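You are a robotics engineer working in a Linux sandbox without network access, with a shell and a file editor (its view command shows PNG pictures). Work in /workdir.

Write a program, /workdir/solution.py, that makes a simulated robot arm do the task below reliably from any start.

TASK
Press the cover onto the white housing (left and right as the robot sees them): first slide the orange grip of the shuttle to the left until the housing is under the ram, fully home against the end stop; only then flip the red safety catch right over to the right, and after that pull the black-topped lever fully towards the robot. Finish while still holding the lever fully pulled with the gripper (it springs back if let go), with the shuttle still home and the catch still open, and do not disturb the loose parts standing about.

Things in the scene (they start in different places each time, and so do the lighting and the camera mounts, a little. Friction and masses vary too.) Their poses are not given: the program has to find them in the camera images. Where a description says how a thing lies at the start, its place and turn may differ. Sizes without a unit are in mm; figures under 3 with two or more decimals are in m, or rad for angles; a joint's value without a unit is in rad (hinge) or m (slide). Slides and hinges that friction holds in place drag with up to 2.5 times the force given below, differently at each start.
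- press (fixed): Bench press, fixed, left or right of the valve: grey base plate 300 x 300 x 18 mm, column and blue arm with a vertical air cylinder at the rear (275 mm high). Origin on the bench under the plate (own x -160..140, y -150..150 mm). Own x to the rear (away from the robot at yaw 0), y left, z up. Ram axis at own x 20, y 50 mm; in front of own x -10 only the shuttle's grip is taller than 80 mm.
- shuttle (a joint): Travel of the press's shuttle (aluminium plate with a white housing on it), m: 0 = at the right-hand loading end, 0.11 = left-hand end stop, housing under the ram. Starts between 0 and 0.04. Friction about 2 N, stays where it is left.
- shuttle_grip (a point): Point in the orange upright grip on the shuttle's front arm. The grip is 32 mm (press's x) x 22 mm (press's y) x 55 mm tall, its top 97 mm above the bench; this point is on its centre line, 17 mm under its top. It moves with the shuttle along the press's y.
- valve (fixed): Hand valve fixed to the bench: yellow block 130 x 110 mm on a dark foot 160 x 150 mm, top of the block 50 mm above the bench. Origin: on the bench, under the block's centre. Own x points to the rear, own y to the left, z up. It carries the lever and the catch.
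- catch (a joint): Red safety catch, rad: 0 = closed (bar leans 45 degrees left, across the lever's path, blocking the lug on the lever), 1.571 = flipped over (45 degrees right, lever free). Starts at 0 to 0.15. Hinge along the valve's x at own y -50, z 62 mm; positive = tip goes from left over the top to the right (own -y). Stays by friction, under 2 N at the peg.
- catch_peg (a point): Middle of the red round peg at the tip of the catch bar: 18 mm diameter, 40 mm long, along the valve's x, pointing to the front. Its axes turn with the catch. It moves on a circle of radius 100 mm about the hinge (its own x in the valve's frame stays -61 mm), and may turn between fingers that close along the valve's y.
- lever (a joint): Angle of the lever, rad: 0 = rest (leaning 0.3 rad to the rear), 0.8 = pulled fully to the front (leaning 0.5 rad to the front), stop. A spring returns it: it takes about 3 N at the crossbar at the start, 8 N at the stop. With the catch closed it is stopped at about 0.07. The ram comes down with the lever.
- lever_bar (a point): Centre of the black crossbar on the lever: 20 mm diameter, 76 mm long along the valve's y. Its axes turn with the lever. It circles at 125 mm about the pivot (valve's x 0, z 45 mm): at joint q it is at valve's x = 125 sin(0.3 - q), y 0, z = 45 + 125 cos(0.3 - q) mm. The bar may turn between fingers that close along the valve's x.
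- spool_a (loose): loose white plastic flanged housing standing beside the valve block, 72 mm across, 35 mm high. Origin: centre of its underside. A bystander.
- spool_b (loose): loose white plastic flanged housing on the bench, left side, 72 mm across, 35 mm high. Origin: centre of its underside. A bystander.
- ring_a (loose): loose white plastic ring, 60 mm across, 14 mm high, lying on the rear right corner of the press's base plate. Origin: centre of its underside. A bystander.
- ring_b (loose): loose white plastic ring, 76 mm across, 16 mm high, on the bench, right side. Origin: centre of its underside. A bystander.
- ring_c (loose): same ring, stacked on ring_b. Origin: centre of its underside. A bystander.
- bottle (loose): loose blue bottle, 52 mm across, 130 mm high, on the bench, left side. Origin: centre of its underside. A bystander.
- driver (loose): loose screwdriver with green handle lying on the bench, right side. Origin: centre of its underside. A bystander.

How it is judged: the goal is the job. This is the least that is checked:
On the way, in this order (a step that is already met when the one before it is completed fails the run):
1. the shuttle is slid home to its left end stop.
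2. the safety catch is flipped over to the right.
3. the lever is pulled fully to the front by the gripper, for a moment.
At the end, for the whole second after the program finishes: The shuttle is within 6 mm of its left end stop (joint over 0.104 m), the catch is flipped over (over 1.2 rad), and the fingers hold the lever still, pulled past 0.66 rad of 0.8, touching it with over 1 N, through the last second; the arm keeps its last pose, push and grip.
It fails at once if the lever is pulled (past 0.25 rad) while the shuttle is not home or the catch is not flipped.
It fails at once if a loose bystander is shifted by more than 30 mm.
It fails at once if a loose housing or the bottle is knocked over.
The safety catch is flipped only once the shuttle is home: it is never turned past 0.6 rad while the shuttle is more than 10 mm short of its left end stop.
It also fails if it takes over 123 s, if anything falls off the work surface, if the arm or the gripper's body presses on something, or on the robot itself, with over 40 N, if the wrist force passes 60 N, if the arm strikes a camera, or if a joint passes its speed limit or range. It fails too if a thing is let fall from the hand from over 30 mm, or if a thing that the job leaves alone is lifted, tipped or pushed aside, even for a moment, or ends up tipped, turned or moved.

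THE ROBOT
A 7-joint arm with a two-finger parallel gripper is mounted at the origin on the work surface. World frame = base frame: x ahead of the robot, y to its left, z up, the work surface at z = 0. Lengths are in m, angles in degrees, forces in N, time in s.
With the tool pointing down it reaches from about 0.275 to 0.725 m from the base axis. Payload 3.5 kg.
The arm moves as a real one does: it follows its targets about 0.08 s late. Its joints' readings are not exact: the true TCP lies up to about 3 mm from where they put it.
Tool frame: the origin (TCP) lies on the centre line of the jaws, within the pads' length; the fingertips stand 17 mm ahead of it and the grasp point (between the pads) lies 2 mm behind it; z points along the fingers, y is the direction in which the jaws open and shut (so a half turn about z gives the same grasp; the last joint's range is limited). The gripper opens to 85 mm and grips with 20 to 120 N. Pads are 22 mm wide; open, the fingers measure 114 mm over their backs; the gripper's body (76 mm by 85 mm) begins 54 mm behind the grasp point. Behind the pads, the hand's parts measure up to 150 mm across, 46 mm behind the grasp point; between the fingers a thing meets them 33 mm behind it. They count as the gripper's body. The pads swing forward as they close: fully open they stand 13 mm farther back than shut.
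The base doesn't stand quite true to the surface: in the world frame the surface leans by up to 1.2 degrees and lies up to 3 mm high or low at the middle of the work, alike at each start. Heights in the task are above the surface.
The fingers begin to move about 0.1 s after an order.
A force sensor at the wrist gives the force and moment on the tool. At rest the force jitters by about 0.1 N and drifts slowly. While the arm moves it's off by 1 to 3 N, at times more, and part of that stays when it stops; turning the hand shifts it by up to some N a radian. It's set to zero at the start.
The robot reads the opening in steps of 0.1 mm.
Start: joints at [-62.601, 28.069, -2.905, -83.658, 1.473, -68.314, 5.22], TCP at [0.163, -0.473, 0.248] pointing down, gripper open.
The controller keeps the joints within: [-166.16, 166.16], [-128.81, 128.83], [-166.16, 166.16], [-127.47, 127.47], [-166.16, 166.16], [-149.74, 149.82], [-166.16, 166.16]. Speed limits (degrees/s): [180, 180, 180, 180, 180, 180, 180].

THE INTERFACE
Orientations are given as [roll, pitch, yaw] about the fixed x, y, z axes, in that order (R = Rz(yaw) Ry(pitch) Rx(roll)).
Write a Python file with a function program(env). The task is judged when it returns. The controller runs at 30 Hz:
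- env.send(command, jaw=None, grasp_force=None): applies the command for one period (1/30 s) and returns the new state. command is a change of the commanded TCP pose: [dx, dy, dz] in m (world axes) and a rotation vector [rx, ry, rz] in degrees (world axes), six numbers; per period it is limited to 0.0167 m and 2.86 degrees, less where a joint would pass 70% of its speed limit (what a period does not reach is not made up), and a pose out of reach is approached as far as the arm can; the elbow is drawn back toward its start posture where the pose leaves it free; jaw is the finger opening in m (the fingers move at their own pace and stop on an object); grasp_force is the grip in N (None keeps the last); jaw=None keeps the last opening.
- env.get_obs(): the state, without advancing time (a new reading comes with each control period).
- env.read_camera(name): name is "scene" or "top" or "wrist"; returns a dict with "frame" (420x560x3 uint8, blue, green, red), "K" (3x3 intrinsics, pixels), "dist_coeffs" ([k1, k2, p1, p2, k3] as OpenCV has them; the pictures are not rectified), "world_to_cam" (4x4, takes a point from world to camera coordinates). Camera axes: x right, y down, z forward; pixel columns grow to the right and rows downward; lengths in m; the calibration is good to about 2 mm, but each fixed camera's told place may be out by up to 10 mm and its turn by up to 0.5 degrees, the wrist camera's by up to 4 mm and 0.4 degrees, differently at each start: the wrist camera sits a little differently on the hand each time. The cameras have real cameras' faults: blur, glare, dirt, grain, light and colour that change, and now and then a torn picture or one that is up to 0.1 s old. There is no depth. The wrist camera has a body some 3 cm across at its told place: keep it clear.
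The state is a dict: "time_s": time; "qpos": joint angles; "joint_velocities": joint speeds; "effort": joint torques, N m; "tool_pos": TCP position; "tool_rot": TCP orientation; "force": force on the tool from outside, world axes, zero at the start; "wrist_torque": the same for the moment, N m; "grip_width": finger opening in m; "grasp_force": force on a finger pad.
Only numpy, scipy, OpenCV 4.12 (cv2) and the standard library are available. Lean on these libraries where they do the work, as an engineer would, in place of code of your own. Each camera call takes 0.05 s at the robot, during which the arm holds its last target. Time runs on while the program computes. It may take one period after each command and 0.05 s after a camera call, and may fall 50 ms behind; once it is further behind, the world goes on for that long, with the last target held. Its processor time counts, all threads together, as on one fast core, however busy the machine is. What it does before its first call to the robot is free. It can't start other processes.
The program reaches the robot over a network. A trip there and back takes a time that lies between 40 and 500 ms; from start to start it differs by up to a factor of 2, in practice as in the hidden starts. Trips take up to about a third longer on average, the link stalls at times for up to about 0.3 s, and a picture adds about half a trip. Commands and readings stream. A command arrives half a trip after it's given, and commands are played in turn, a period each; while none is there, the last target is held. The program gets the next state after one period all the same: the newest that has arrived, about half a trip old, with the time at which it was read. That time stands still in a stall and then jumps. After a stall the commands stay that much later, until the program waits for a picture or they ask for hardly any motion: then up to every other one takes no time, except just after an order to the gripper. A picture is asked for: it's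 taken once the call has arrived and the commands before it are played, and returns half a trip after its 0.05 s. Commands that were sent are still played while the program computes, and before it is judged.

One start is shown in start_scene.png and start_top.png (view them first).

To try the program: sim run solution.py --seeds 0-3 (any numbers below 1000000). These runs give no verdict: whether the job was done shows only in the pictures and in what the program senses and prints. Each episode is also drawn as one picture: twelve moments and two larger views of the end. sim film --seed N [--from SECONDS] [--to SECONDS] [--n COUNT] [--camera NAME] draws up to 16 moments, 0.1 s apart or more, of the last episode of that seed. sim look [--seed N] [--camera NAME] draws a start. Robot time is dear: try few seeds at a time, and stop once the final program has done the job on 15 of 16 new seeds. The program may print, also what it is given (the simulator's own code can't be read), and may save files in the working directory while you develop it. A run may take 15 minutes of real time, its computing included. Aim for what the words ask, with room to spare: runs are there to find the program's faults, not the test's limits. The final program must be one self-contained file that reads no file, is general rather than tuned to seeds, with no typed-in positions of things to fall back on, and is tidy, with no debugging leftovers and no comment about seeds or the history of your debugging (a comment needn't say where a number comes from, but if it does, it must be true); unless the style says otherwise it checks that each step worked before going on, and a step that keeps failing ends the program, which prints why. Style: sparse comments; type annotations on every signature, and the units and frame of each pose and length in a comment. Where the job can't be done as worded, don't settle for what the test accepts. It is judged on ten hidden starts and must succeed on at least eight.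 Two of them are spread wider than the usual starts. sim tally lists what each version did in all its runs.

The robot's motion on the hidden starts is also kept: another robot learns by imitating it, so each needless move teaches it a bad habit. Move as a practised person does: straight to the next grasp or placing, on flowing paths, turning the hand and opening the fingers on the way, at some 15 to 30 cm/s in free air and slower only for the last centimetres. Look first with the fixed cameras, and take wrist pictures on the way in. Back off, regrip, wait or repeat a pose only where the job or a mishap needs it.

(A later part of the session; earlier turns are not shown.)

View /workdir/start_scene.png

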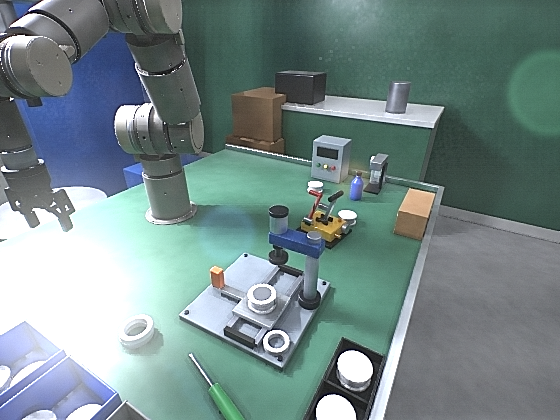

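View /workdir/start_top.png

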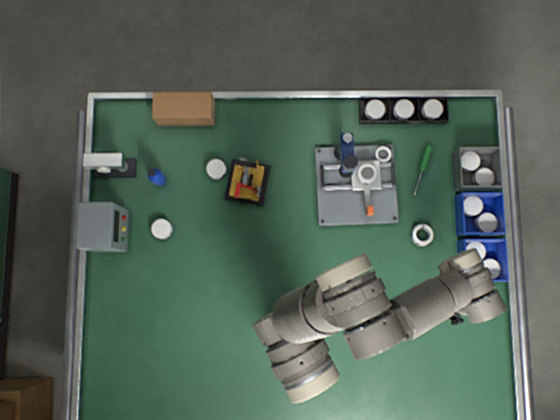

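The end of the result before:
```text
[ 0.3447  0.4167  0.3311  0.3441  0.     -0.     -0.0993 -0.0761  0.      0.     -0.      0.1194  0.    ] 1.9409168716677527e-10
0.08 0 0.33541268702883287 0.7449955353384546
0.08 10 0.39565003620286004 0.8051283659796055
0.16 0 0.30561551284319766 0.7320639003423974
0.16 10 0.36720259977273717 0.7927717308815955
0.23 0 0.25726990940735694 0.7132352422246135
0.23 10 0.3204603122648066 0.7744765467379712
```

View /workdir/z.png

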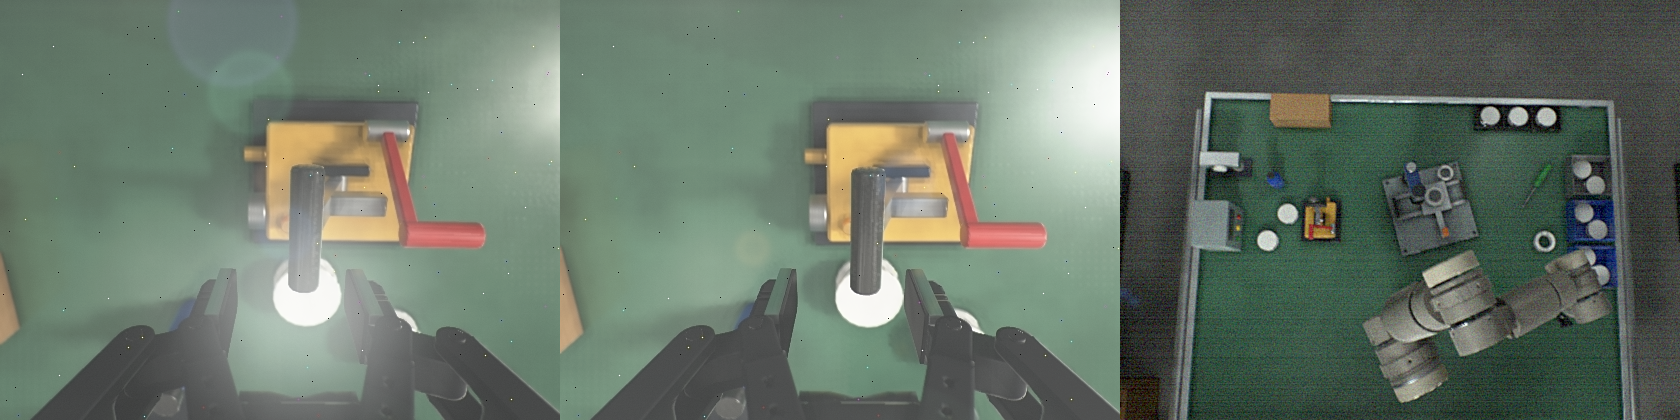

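```bash
cd /workdir; cat > dev/vision.py <<'E'
from __future__ import annotations

import itertools
from dataclasses import dataclass
from typing import Any, Callable, NamedTuple

import cv2
import numpy as np
from scipy.optimize import least_squares
from scipy.spatial.transform import Rotation

Array = np.ndarray

# A placement is [x, y, z (m, world), roll, pitch, yaw (rad, world), joint value (m or rad)].
YAW, JOINT = 5, 6


class StepFailed(Exception):
    """A step did not work; the message says why."""


def box(x: tuple[float, float], y: tuple[float, float], z: tuple[float, float]) -> Array:
    """Corners of a box, from its extent along each axis (m, any frame)."""
    return np.array(list(itertools.product(x, y, z)))


def rod(centre: Array, axis: int, radius: float, ends: tuple[float, float]) -> Array:
    """Rim points of a cylinder along a coordinate axis, ends measured from centre (m, any frame)."""
    rims = [(end, radius * np.cos(a), radius * np.sin(a))
            for end in ends for a in np.linspace(0, 2 * np.pi, 24, endpoint=False)]
    return centre + np.roll(rims, axis, axis=1)


def slide_shuttle(points: Array, travel: float) -> Array:
    """Shuttle points (m, press frame) carried from the loading end by travel (m)."""
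    return points + (0, travel, 0)


def turn_catch(points: Array, angle: float) -> Array:
    """Catch points (m, valve frame) carried from closed by angle (rad)."""
    return CATCH_HINGE + Rotation.from_rotvec((angle, 0, 0)).apply(points - CATCH_HINGE)


def turn_lever(points: Array, angle: float) -> Array:
    """Lever points (m, valve frame) carried from rest by angle (rad)."""
    return LEVER_PIVOT + Rotation.from_rotvec((0, -angle, 0)).apply(points - LEVER_PIVOT)


class Part(NamedTuple):
    """A convex body and the Lab colour direction in which it stands out from its surroundings."""
    corners: Array  # m, owner's frame, joint at zero
    tint: tuple[float, float, float] | None  # None: it only hides what lies behind it
    moves: bool = False


@dataclass(frozen=True)
class Model:
    name: str
    parts: dict[str, Part]  # nearest to a camera overhead first
    joint: Callable[[Array, float], Array] | None = None

    def place(self, at: Array, points: Array, moves: Array | bool = False) -> Array:
        """Own points (m, own frame) in the world (m) for the placement `at`."""
        if np.any(moves):
            points = np.where(np.reshape(moves, (-1, 1)), self.joint(points, at[JOINT]), points)
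        return Rotation.from_euler("xyz", at[3:6]).apply(points) + at[:3]


# Points in m with the joints at zero: GRIP in the press's frame, the rest in the valve's.
GRIP = np.array([-0.120, -0.060, 0.080])
CATCH_HINGE = np.array([-0.061, -0.050, 0.062])
PEG = CATCH_HINGE + 0.100 * np.array([0, np.sqrt(0.5), np.sqrt(0.5)])
LEVER_PIVOT = np.array([0, 0, 0.045])
CROSSBAR = LEVER_PIVOT + 0.125 * np.array([np.sin(0.3), 0, np.cos(0.3)])

PRESS = Model("press", {
    "cylinder": Part(rod(np.array([0.020, 0.050, 0]), 2, 0.028, (0.215, 0.275)), None),
    "arm": Part(box((-0.010, 0.140), (0.025, 0.075), (0.185, 0.215)), (0, 0, -1)),
    "grip": Part(GRIP + box((-0.016, 0.016), (-0.011, 0.011), (-0.038, 0.017)), (0, 0.7, 0.7), True),
    "plate": Part(box((-0.160, 0.140), (-0.150, 0.150), (0, 0.018)), (0, 2, -0.5)),
}, slide_shuttle)
VALVE = Model("valve", {
    "crossbar": Part(rod(CROSSBAR, 1, 0.010, (-0.038, 0.038)), (-0.4, 0, -0.3)),
    "peg": Part(rod(PEG, 0, 0.009, (-0.020, 0.028)), (0, 1, 0), True),
    "block": Part(box((-0.065, 0.065), (-0.055, 0.055), (0.010, 0.050)), (0, 0, 1)),
    "foot": Part(box((-0.080, 0.080), (-0.075, 0.075), (0, 0.010)), (-0.4, 1, -0.3)),
}, turn_catch)
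HAND = Model("fingers", {
    "body": Part(box((-0.038, 0.038), (-0.075, 0.075), (-0.070, -0.056)), None),
    "left link": Part(box((-0.014, 0.014), (0.029, 0.075), (-0.050, 0.000)), None),
    "right link": Part(box((-0.014, 0.014), (-0.075, -0.029), (-0.050, 0.000)), None),
    "left pad": Part(box((-0.011, 0.011), (0.025, 0.032), (-0.024, 0.012)), (-0.5, 1, 0)),
    "right pad": Part(box((-0.011, 0.011), (-0.032, -0.025), (-0.024, 0.012)), (-0.5, 1, 0)),
})


class Outline(NamedTuple):
    """Samples along the visible silhouettes of a model's parts."""
    points: Array  # m, own frame, joint at zero
    moves: Array
    normals: Array  # unit, outward, in the picture
    tints: Array
    names: Array


class Picture:
    """A rectified Lab picture with its pinhole camera."""

    def __init__(self, shot: dict[str, Any]) -> None:
        self.intrinsics = np.array(shot["K"], float)
        self.world_to_cam = np.array(shot["world_to_cam"], float)
        frame = cv2.undistort(cv2.medianBlur(shot["frame"], 3), self.intrinsics,
                              np.array(shot["dist_coeffs"], float))
        self.lab = cv2.cvtColor(frame, cv2.COLOR_BGR2Lab).astype(np.float32)
        self.hidden = np.ones(frame.shape[:2], np.uint8)
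        self.hidden[8:-8, 8:-8] = 0

    def project(self, points: Array) -> Array:
        """Pixels of points (m, world)."""
        rays = (points @ self.world_to_cam[:3, :3].T + self.world_to_cam[:3, 3]) @ self.intrinsics.T
        return rays[..., :2] / rays[..., 2:]

    def unproject(self, pixel: Array, height: float) -> Array:
        """The point (m, world) seen at a pixel, if it lies at the given height (m, world)."""
        pose = np.linalg.inv(self.world_to_cam)
        ray = pose[:3, :3] @ np.linalg.solve(self.intrinsics, (*pixel, 1))
        return pose[:3, 3] + ray * (height - pose[2, 3]) / ray[2]

    def outline(self, model: Model, at: Array, spacing: float) -> tuple[Outline, Array]:
        """The model's silhouettes sampled every `spacing` pixels, and the mask of what it hides."""
        hidden, rows = self.hidden.copy(), []
        for name, part in model.parts.items():
            pixels = self.project(model.place(at, part.corners, part.moves))
            hull = cv2.convexHull(pixels.astype(np.float32), returnPoints=False).ravel()
            if part.tint is not None:
                sides = pixels[np.roll(hull, -1)] - pixels[hull]
                lengths = np.linalg.norm(sides, axis=1)
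                along = np.interp(np.arange(spacing / 2, lengths.sum(), spacing),
                                  np.r_[0, np.cumsum(lengths)], np.arange(len(hull) + 1))
                side, share = along.astype(int), (along % 1)[:, None]
                points = (1 - share) * part.corners[hull[side]] + share * part.corners[np.roll(hull, -1)[side]]
                normals = sides[side, ::-1] * (1, -1) / lengths[side, None]
                seen = pick(hidden, self.project(model.place(at, points, part.moves))) == 0
                count = seen.sum()
                rows.append((points[seen], np.full(count, part.moves), normals[seen],
                             np.tile(part.tint, (count, 1)), np.full(count, name)))
            cv2.fillConvexPoly(hidden, pixels[hull].round().astype(np.int32), 1)
        return Outline(*map(np.concatenate, zip(*rows))), hidden

    def slopes(self, blur: float) -> Array:
        """Lab change per pixel along columns then rows, scaled to read as the height of a step."""
        smooth = cv2.GaussianBlur(self.lab, (0, 0), blur)
        return np.dstack([cv2.Sobel(smooth, -1, *d, scale=2.5 * blur / 8) for d in ((1, 0), (0, 1))])


def pick(image: Array, pixels: Array) -> Array:
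    """Image values at the nearest pixels inside the frame."""
    columns = np.clip(pixels[..., 0] + 0.5, 0, image.shape[1] - 1).astype(int)
    rows = np.clip(pixels[..., 1] + 0.5, 0, image.shape[0] - 1).astype(int)
    return image[rows, columns]


def search(picture: Picture, slopes: Array, model: Model, guesses: list[Array],
           reach: float, step: float, spacing: float) -> tuple[float, Array]:
    """Score and placement of the best guess, each tried on a grid of shifts (m, world x and y)."""
    ticks = np.arange(-reach, reach + step / 2, step)
    shifts = np.array(list(itertools.product(ticks, ticks)))
    best = (-np.inf, guesses[0])
    for at in guesses:
        edge, _ = picture.outline(model, at, spacing)
        if not len(edge.points):
            continue
        points = model.place(at, edge.points, edge.moves)
        pixels = picture.project(points)
        drift = np.array([picture.project(points + step * axis) - pixels for axis in np.eye(3)[:2]]) / step
        inward = -(edge.normals[:, :, None] * edge.tints[:, None, :]).reshape(-1, 6).astype(np.float32)
        steps = np.einsum("snc,nc->sn", pick(slopes, pixels + np.tensordot(shifts, drift, 1)), inward)
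        _, part, counts = np.unique(edge.names, return_inverse=True, return_counts=True)
        weights = counts[part] ** -0.5
        scores = np.tanh(steps / FULL_STEP) @ weights / weights.sum()
        if scores.max() > best[0]:
            best = (scores.max(), at + np.r_[shifts[scores.argmax()], np.zeros(5)])
    return best


FULL_STEP, LEAST_STEP = 20.0, 2.0


def find_edges(picture: Picture, pixels: Array, edge: Outline, radius: int) -> tuple[Array, Array]:
    """Offset (pixels, outward) and strength of the best colour step near each outline sample."""
    offsets = np.arange(-radius - 2, radius + 2.1, 0.5)
    tangents = edge.normals[:, ::-1] * (1, -1)
    profile = 0
    for aside in (-1.5, 0, 1.5):
        grid = ((pixels + aside * tangents)[:, None] + offsets[:, None] * edge.normals[:, None]).astype(np.float32)
        strip = cv2.remap(picture.lab, grid, None, cv2.INTER_LINEAR, borderMode=cv2.BORDER_REPLICATE)
        profile = profile + np.einsum("nkc,nc->nk", strip, edge.tints) / 3
    fall = -gaussian_filter1d(profile, 2, axis=1, order=1, mode="nearest")[:, 3:-3] * 2
    peak = fall[:, 1:-1].argmax(axis=1) + 1
    before, top, after = (fall[np.arange(len(fall)), peak + k] for k in (-1, 0, 1))
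    crest = (top > before) & (top >= after)
    shift = 0.25 * (before - after) / np.where(crest, before - 2 * top + after, -np.inf)
    return offsets[3:-3][peak] + shift, np.where(crest, top, 0)


from scipy.ndimage import gaussian_filter1d


def refine(picture: Picture, model: Model, at: Array, spread: Array, radii: tuple[int, ...],
           spacing: float) -> tuple[Array, dict[str, float]]:
    """The placement that best fits the edges, and the share of each part's outline that was found."""
    prior, support = at, {}
    for radius in radii:
        edge, _ = picture.outline(model, at, spacing)
        if not len(edge.points):
            return at, {}
        pixels = picture.project(model.place(at, edge.points, edge.moves))
        offsets, strength = find_edges(picture, pixels, edge, radius)
        found = pixels + offsets[:, None] * edge.normals
        weights = np.clip(strength / LEAST_STEP - 0.5, 0, 1)

        def misfit(change: Array) -> Array:
            moved = picture.project(model.place(prior + change * spread, edge.points, edge.moves))
            return np.sum((moved - found) * edge.normals, axis=1)

        def residuals(change: Array) -> Array:
            gaps = misfit(change)
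            return np.r_[weights * gaps / np.hypot(1, gaps / (0.4 * radius)), change]

        change = least_squares(residuals, (at - prior) / spread, method="lm", xtol=1e-3, ftol=1e-3).x
        at = prior + change * spread
        agrees = (np.abs(misfit(change)) < 1.5) & (strength > LEAST_STEP)
        support = {str(name): agrees[edge.names == name].mean() for name in np.unique(edge.names)}
    return at, support


def survey(picture: Picture, model: Model, marker: str, size: float, joint: float) -> tuple[float, Array]:
    part = model.parts[marker]
    centre = part.corners.mean(axis=0)
    tinted = picture.lab @ np.float32(part.tint)
    blobs = cv2.GaussianBlur(tinted, (0, 0), size) - cv2.GaussianBlur(tinted, (0, 0), 2.5 * size)
    rows, columns = np.nonzero(blobs == cv2.dilate(blobs, np.ones((25, 25))))
    order = np.argsort(-blobs[rows, columns])[:20]
    spots = [picture.unproject(np.array([columns[i], rows[i]]), centre[2]) for i in order]
    spots = [s for s in spots if 0.3 < s[0] < 0.95 and abs(s[1]) < 0.55][:3]
    guesses = [np.r_[(spot - Rotation.from_euler("z", yaw).apply(centre))[:2], 0, 0, 0, yaw, joint]
               for spot in spots for yaw in np.radians(np.arange(-50, 51, 5))]
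    return search(picture, picture.slopes(1.5), model, guesses, 0.030, 0.005, 4)
E
cat > dev/util.py <<'E'
import cv2,numpy as np
def draw(pic,frame,model,at,k=1,col=(255,0,255)):
    e,_=pic.outline(model,at,5 if k>1 else 3)
    for p in pic.project(model.place(at,e.points,e.moves)): cv2.circle(frame,tuple(int(v) for v in ((p+.5)*k-.5).round()),1 if k>1 else 0,col,-1)
def und(c,k=1): return cv2.resize(cv2.undistort(c['frame'],np.array(c['K']),np.array(c['dist_coeffs'])),None,fx=k,fy=k,interpolation=cv2.INTER_CUBIC)
def sheet(ims,n,f):
    ims=ims+[np.zeros_like(ims[0])]*(-len(ims)%n)
    cv2.imwrite(f,np.vstack([np.hstack(ims[i:i+n]) for i in range(0,len(ims),n)]))
E
cat > dev/t1.py <<'E'
import sys,pickle,time; sys.path.insert(0,'dev')
from vision import *; from util import *
np.set_printoptions(suppress=True,linewidth=200,precision=1)
SP=np.array([.02,.02,.005,.01,.01,.05,.05])
ims=[]
for k in (1,2,3):
    d=pickle.load(open(f'data/sur_{k}.pkl','rb'))
    top=Picture(d['top']); A={}
    for M,mk,sz,j in ((PRESS,'arm',5,.02),(VALVE,'block',10,.07)):
        t=time.time(); sc,at=survey(top,M,mk,sz,j); t1=time.time()
        at,su=refine(top,M,at,SP*[1,1,.2,.2,.2,1,.2],(3,2),2); A[M.name]=at
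        print(k,M.name,round(sc,2),at[:3]*1000,np.degrees(at[3:6]),round(at[6],3),{a:round(float(b),2) for a,b in su.items()},round(t1-t,3),round(time.time()-t1,3))
    for i,f in enumerate(d['f']):
        M=PRESS if i<3 else VALVE
        if k==3 and i<3: continue
        c=f[2]; t=time.time(); pic=Picture(c); at=A[M.name]; sl=pic.slopes(2.5)
        sc,at=search(pic,sl,M,[at+np.eye(7)[5]*a for a in np.radians([-3,0,3])],.036,.004,8)
        sc,at=search(pic,sl,M,[np.r_[at[:6],q] for q in np.linspace(0,.04 if i<3 else .15,9)],0,.004,8)
        at,su=refine(pic,M,at,SP,(7,4,3),4)
        print('  ',i,round(sc,2),at[:3]*1000,np.degrees(at[3:6]),round(at[6],3),{a:round(float(b),2) for a,b in su.items()},round(time.time()-t,3))
        if i in (1,4,5) :
            im=und(c,2); draw(pic,im,M,at,2); ims.append(im[:640,(0 if i<3 else 340):][:,:700])
sheet(ims,3,'m.png')
E
python3 dev/t1.py
mkdir -p tops; cp pics/top_*.png tops/; time (for s in $(seq 20 139); do f=$(sim look --seed $s --camera top | awk '{print $2}'); mv $f tops/top_$s.png; done)
```

View /workdir/m.png

```text
1 press 0.48 [552.  298.4   0.5] [ 0.  -0.  -4.8] 0.008 {'arm': 0.54, 'grip': 0.47, 'plate': 0.87} 1.251 0.027
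1 valve 0.76 [547.2 -96.1   0.2] [  0.    0.  -13.3] 0.073 {'block': 0.92, 'crossbar': 0.85, 'foot': 0.99, 'peg': 0.63} 0.412 0.032
   0 0.51 [544.6 295.8   5.1] [ 0.8 -0.4 -4.4] -0.0 {'grip': 0.41, 'plate': 0.65} 0.333
   1 0.49 [544.2 294.9   2.7] [ 2.2 -0.2 -4.4] 0.005 {'grip': 0.67, 'plate': 0.66} 0.293
   2 0.55 [544.  296.    4.5] [-0.1  0.3 -4. ] -0.0 {'arm': 0.0, 'grip': 0.47, 'plate': 0.96} 0.343
   3 0.77 [543.  -98.7   0.3] [  0.8  -0.1 -13.2] 0.137 {'block': 0.69, 'crossbar': 0.95, 'foot': 0.74, 'peg': 0.81} 0.104
   4 0.51 [541.1 -98.7  -0.5] [  0.9   0.7 -13.4] 0.132 {'block': 0.89, 'crossbar': 0.49, 'foot': 0.6, 'peg': 0.67} 0.101
   5 0.54 [542.2 -98.1  -1. ] [  0.3  -0.5 -13.1] 0.132 {'block': 0.75, 'crossbar': 0.44, 'foot': 0.85, 'peg': 0.84} 0.115
   6 0.71 [541.2 -96.4  -1.1] [  0.4   0.2 -12.9] 0.142 {'block': 0.86, 'crossbar': 0.66, 'foot': 0.82, 'peg': 0.82} 0.508
2 press 0.71 [ 575.3 -219.8   -0.4] [ 0.  -0.  11.9] 0.025 {'arm': 0.33, 'grip': 1.0, 'plate': 1.0} 0.427 0.02
2 valve 0.76 [567.9 183.3   0. ] [ 0.   0.  -5.1] 0.072 {'block': 0.9, 'crossbar': 0.85, 'foot': 0.9, 'peg': 0.61} 0.238 0.022
   0 0.52 [ 586.7 -241.8   -4.7] [ 1.  -0.1 12.3] 0.026 {'grip': 0.45, 'plate': 0.79} 0.076
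   1 0.45 [ 586.7 -241.2   -3.7] [ 0.3 -0.1 12.3] 0.024 {'grip': 0.37, 'plate': 0.75} 0.078
   2 0.68 [ 584.1 -238.2   -5.8] [-0.6  0.1 12.4] 0.023 {'arm': 0.0, 'grip': 0.86, 'plate': 1.0} 0.069
   3 0.67 [574.9 163.7  -0.2] [ 0.   0.7 -5.5] 0.161 {'block': 0.88, 'foot': 0.68, 'peg': 0.81} 0.085
   4 0.57 [574.7 164.3  -1.1] [ 1.6  0.9 -5.9] 0.137 {'block': 0.88, 'crossbar': 0.82, 'foot': 0.39, 'peg': 0.85} 0.091
   5 0.58 [578.1 160.9   0.4] [ 0.4  0.4 -5.6] 0.136 {'block': 0.85, 'crossbar': 0.83, 'foot': 0.36, 'peg': 0.84} 0.208
   6 0.52 [577.8 164.   -2.9] [ 0.2  0.8 -5.4] 0.13 {'block': 0.91, 'crossbar': 0.91, 'foot': 0.19, 'peg': 0.82} 0.212
3 press 0.47 [536.3 -74.7   0.2] [-0.  -0.  15.7] 0.03 {'arm': 0.43, 'grip': 0.53, 'plate': 0.87} 0.182 0.018
3 valve 0.71 [474.7 338.8  -0. ] [0.  0.  0.4] 0.069 {'block': 0.94, 'crossbar': 0.67, 'foot': 0.88, 'peg': 1.0} 0.189 0.017
   3 0.53 [460.8 330.3   2.8] [ 0.7 -0.2 -0.2] 0.141 {'block': 0.64, 'crossbar': 0.94, 'foot': 0.87, 'peg': 0.91} 0.082
   4 0.47 [458.7 330.4   1.8] [ 0.8  0.2 -0.4] 0.14 {'block': 0.79, 'crossbar': 0.81, 'foot': 0.62, 'peg': 0.84} 0.086
   5 0.62 [459.1 333.5   2.1] [ 0.9  0.1 -0.1] 0.104 {'block': 0.63, 'crossbar': 0.81, 'foot': 0.64, 'peg': 0.73} 0.091
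   6 0.42 [458.2 335.    0.6] [-0.1  0.8  0.2] 0.121 {'block': 0.83, 'crossbar': 0.5, 'foot': 0.72, 'peg': 0.59} 0.072

real	8m6.847s
user	0m4.835s
sys	0m1.932s
```

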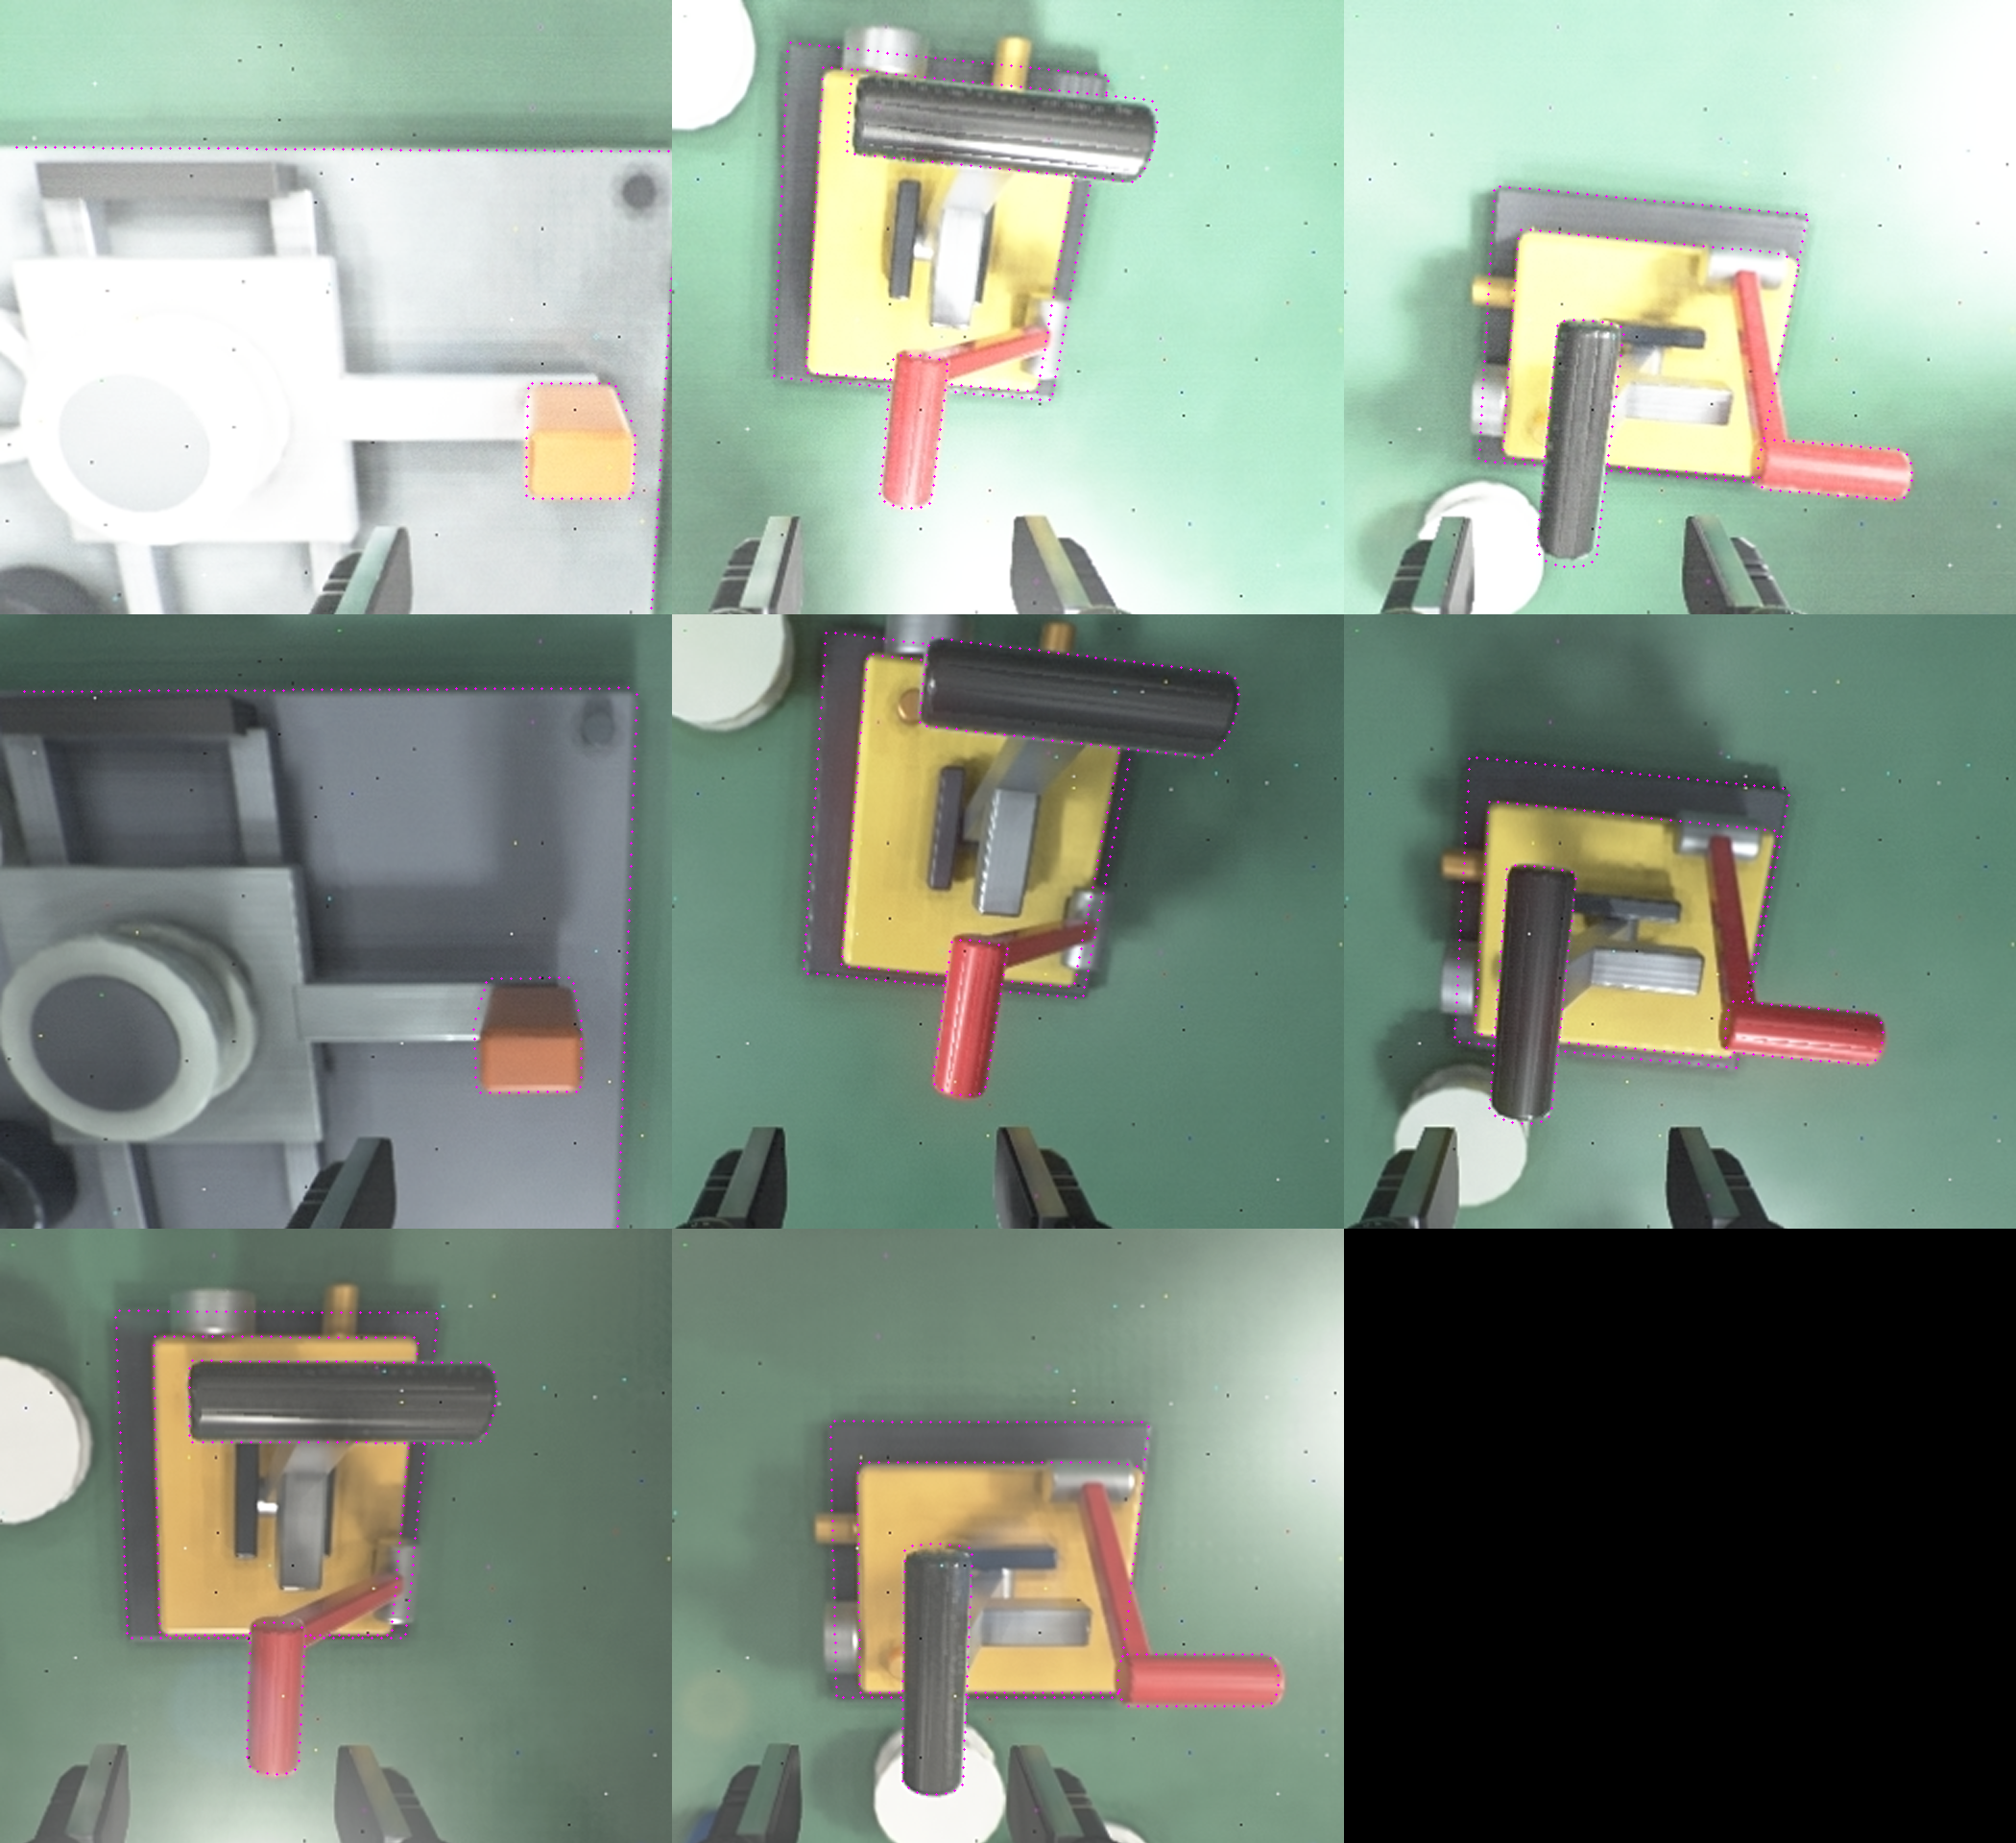

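```bash
cd /workdir; cat > dev/t2.py <<'E'
import sys,pickle,time; sys.path.insert(0,'dev')
from vision import *; from util import *
cv2.setNumThreads(1)
np.set_printoptions(suppress=True,linewidth=200,precision=2)
SP=np.array([.02,.02,.001,.002,.002,.05,.01])
cam=pickle.load(open('data/cap_0.pkl','rb'))['f'][0][1]
R=[];ims=[]
for s in range(140):
    cam['frame']=cv2.imread(f'tops/top_{s}.png'); top=Picture(cam); im=cam['frame'].copy(); r=[s]
    for M,mk,sz,j in ((PRESS,'arm',5,.02),(VALVE,'block',10,.07)):
        sc,at=survey(top,M,mk,sz,j); at,su=refine(top,M,at,SP,(3,2),2); draw(top,im,M,at)
        r+=[sc,su.get('plate',su.get('block')),at[0],at[1],np.degrees(at[5])]
        if M is PRESS: P=at
    g=PRESS.place(P,GRIP+np.array([[0,0,0],[0,.055,0],[0,.11,0]])); r+=[np.hypot(g[:,0],g[:,1]).min(),np.hypot(*VALVE.place(at,CROSSBAR)[:2]),np.degrees(np.arctan2(at[1],at[0])-at[5])]
    v=Rotation.from_euler('z',-P[5]).apply(at[:3]-P[:3]); r+=[v[0],abs(v[1])]
    R.append(r); ims.append(im[70:330,90:500])
R=np.array(R); print('   s  sc sup x y yaw | sc sup x y yaw | rgrip rbar dyaw vx |vy|'); print(R.min(0)); print(np.percentile(R,[5,50,95],axis=0)); print(R.max(0))
w=list(np.argsort(R[:,1])[:10])+list(np.argsort(R[:,6])[:6])+list(np.argsort(R[:,11])[:4])
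print(R[w]); sheet([ims[i] for i in w],4,'m.png'); np.save('dev/layouts.npy',R)
E
python3 dev/t2.py
cat > dev/geo.py <<'E'
import sys,pickle; sys.path.insert(0,'dev')
from vision import *
np.set_printoptions(suppress=True,linewidth=200,precision=2)
SP=np.array([.02,.02,.005,.01,.01,.05,.05])
# mean outward misfit (mm) per part and own-frame direction
acc={}
for k in (1,2,3):
    d=pickle.load(open(f'data/sur_{k}.pkl','rb'))
    top=Picture(d['top']); A={M.name:refine(top,M,survey(top,M,mk,sz,j)[1],SP*[1,1,.2,.2,.2,1,.2],(3,2),2)[0] for M,mk,sz,j in ((PRESS,'arm',5,.02),(VALVE,'block',10,.07))}
    for i,f in enumerate(d['f']):
        M=PRESS if i<3 else VALVE
        if k==3 and i<3: continue
        pic=Picture(f[2]); at=A[M.name]; sl=pic.slopes(2.5)
        sc,at=search(pic,sl,M,[at],.036,.004,8)
        sc,at=search(pic,sl,M,[np.r_[at[:6],q] for q in np.linspace(0,.04 if i<3 else .15,9)],0,.004,8)
        at,su=refine(pic,M,at,SP,(7,4,3),4)
        e,_=pic.outline(M,at,2); W=M.place(at,e.points,e.moves); px=pic.project(W); off,st=find_edges(pic,px,e,5)
        R=Rotation.from_euler('xyz',at[3:6]).as_matrix()
        J=np.array([np.sum((pic.project(W+.001*R[:,a])-px)*e.normals,1) for a in (0,1)]).T
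        for n in range(len(px)):
            if st[n]>2:
                a=np.abs(J[n]).argmax(); acc.setdefault((str(e.names[n]),'+-'[int(J[n,a]<0)]+'xy'[a]),{}).setdefault((k,i),[]).append(off[n]/np.linalg.norm(J[n]))
for k in sorted(acc): v=[np.median(x) for x in acc[k].values()]; print(k,round(np.median(v),2),np.round(v,1))
E
python3 dev/geo.py
```

View /workdir/m.png

```text
   s  sc sup x y yaw | sc sup x y yaw | rgrip rbar dyaw vx |vy|
[  0.     0.37   0.75   0.45  -0.33 -29.12   0.44   0.75   0.41  -0.33 -36.51   0.39   0.5  -42.8   -0.12   0.34]
[[  6.95   0.47   0.87   0.49  -0.3  -20.79   0.58   0.88   0.45  -0.29 -22.94   0.41   0.55 -34.23  -0.08   0.36]
 [ 69.5    0.58   0.99   0.57  -0.08   0.74   0.72   0.91   0.57   0.08  -0.57   0.48   0.63   1.91   0.01   0.39]
 [132.05   0.71   1.     0.66   0.27  21.57   0.82   0.94   0.66   0.28  25.97   0.56   0.72  31.72   0.08   0.43]]
[139.     0.77   1.     0.73   0.33  32.67   0.85   0.96   0.68   0.33  37.83   0.6    0.75  37.89   0.1    0.44]
[[ 89.     0.37   0.97   0.61   0.07 -10.61   0.44   0.92   0.47  -0.3  -22.83   0.48   0.6   -9.7   -0.06   0.39]
 [ 32.     0.38   0.99   0.65  -0.16  17.59   0.54   0.88   0.48   0.18  25.92   0.54   0.55  -4.93  -0.06   0.38]
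 [ 60.     0.42   1.     0.65  -0.12  17.73   0.67   0.92   0.55   0.28  -2.92   0.53   0.65  29.47   0.03   0.41]
 [ 98.     0.44   0.87   0.45  -0.31  -1.35   0.68   0.9    0.49   0.1  -15.21   0.42   0.53  27.     0.03   0.41]
 [ 72.     0.44   0.99   0.49  -0.19   2.9    0.63   0.9    0.44   0.16   4.75   0.39   0.5   15.35  -0.03   0.36]
 [ 81.     0.45   1.     0.59  -0.27   8.87   0.71   0.92   0.54   0.11  -4.7    0.52   0.59  16.31   0.01   0.38]
 [ 39.     0.46   0.99   0.6   -0.1   21.57   0.66   0.9    0.42   0.24  18.64   0.48   0.52  10.91  -0.03   0.38]
 [122.     0.47   0.99   0.58   0.11   6.07   0.69   0.92   0.64  -0.26  20.61   0.47   0.72 -42.8    0.02   0.38]
 [115.     0.47   0.87   0.58  -0.18   2.07   0.57   0.89   0.61   0.21   6.63   0.48   0.68  12.53   0.04   0.39]
 [ 44.     0.47   0.98   0.51   0.23  14.97   0.73   0.88   0.54  -0.14  -0.29   0.44   0.59 -13.73  -0.07   0.36]
 [ 89.     0.37   0.97   0.61   0.07 -10.61   0.44   0.92   0.47  -0.3  -22.83   0.48   0.6   -9.7   -0.06   0.39]
 [123.     0.56   0.96   0.61   0.17 -26.65   0.45   0.88   0.47  -0.2  -27.78   0.51   0.55   4.18   0.04   0.4 ]
 [125.     0.49   0.98   0.68   0.12 -29.12   0.53   0.88   0.5   -0.22 -11.34   0.57   0.58 -12.12   0.     0.39]
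 [ 32.     0.38   0.99   0.65  -0.16  17.59   0.54   0.88   0.48   0.18  25.92   0.54   0.55  -4.93  -0.06   0.38]
 [ 88.     0.5    1.     0.56   0.18   8.61   0.55   0.87   0.52  -0.17  -6.55   0.47   0.58 -11.25  -0.1    0.34]
 [115.     0.47   0.87   0.58  -0.18   2.07   0.57   0.89   0.61   0.21   6.63   0.48   0.68  12.53   0.04   0.39]
 [ 72.     0.44   0.99   0.49  -0.19   2.9    0.63   0.9    0.44   0.16   4.75   0.39   0.5   15.35  -0.03   0.36]
 [ 35.     0.49   1.     0.5   -0.16  19.44   0.74   0.92   0.45   0.26  20.61   0.4    0.56   9.83   0.09   0.41]
 [  2.     0.48   0.85   0.53  -0.08  14.1    0.74   0.94   0.47   0.33  -0.75   0.4    0.61  35.9    0.05   0.41]
 [ 28.     0.55   1.     0.5    0.21  -3.97   0.71   0.9    0.51  -0.18  -9.09   0.41   0.58  -9.97   0.04   0.38]]
('block', '+x') 0.07 [-0.9  0.3  0.3  0.1  0.1  0.6 -0.2  0.1 -0.2]
('block', '+y') -0.05 [ 0.   0.1 -0.1 -0.2 -0.   0.3  0.1 -0.1 -0.1 -0.1 -0.3  1.1]
('block', '-x') 0.13 [ 2.5  0.3 -0.1  0.3 -0.2 -0.4 -0.8  0.2  1.8 -0.   0.1  0.2]
('block', '-y') -0.31 [-0.  -0.4 -0.4 -0.7 -0.1  0.3 -0.  -0.3 -0.4 -0.1 -2.  -1.2]
('crossbar', '+x') -0.18 [-1.5 -0.1 -0.9 -0.1 -0.3 -0.  -0.2 -0.2 -0.5]
('crossbar', '+y') -0.24 [-2.1 -0.1 -0.1 -3.3 -0.2 -1.3 -0.4 -0.3 -0.1  0.3]
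('crossbar', '-x') -0.49 [ 0.   0.  -1.4 -0.7 -0.4 -0.5 -0.  -0.  -0.6 -0.7 -0.5]
('crossbar', '-y') -0.13 [ 0.  -1.5 -1.7  0.1 -0.  -0.1 -0.2 -0.1  0.  -2.  -0.2]
('foot', '+x') 0.64 [ 2.5 -0.4  0.3 -3.7  2.3  2.   0.6 -0.2  1. ]
('foot', '+y') 0.36 [ 3.8  0.6  0.3 -0.7  0.2 -1.8  4.7  0.3  0.4  1.8  2.9]
('foot', '-x') 0.01 [-0.1 -0.  -0.4  0.   0.2  0.3  0.8  2.3 -0.2  0.2 -0.9 -0. ]
('foot', '-y') 0.49 [0.1 0.5 0.2 0.3 3.6 3.  1.7 4.4 0.5 1.1 0.1 0.4]
('grip', '+x') -1.35 [-0.9 -0.5 -1.6 -2.  -2.  -1.1]
('grip', '+y') -0.09 [-0.1 -0.1 -1.7 -0.   0.  -0.5]
('grip', '-x') -0.25 [-1.7 -1.  -0.2 -0.2 -0.2 -0.3]
('grip', '-y') -1.47 [-2.6 -0.2 -0.1 -3.  -3.3 -0.3]
('peg', '+x') 0.92 [ 2.1  1.1  2.1  2.   3.   0.1  1.9  0.8  0.4 -3.  -3.2  0. ]
('peg', '+y') -0.33 [-0.5 -0.9 -0.1 -0.6 -0.3 -0.2 -0.2 -0.4 -0.3 -0.3 -0.3 -0.4]
('peg', '-x') 0.58 [-0.2 -0.6  0.4 -0.   0.   1.2  0.6  2.   1.1  0.6  1.7]
('peg', '-y') -0.36 [-0.8 -0.2 -0.2 -0.4 -0.3 -0.1 -0.2 -0.3 -0.6 -0.5 -0.6 -0.5]
('plate', '+x') 0.08 [0.1 0.2 0. ]
('plate', '+y') 0.02 [-0.5  0.2  0.   0.1  0.   0. ]
('plate', '-x') 0.03 [ 0.1  0.   0.  -0.   0.  -0. ]
('plate', '-y') -0.0 [-0.  -0.   0.   0.  -0.1  0.1]
```

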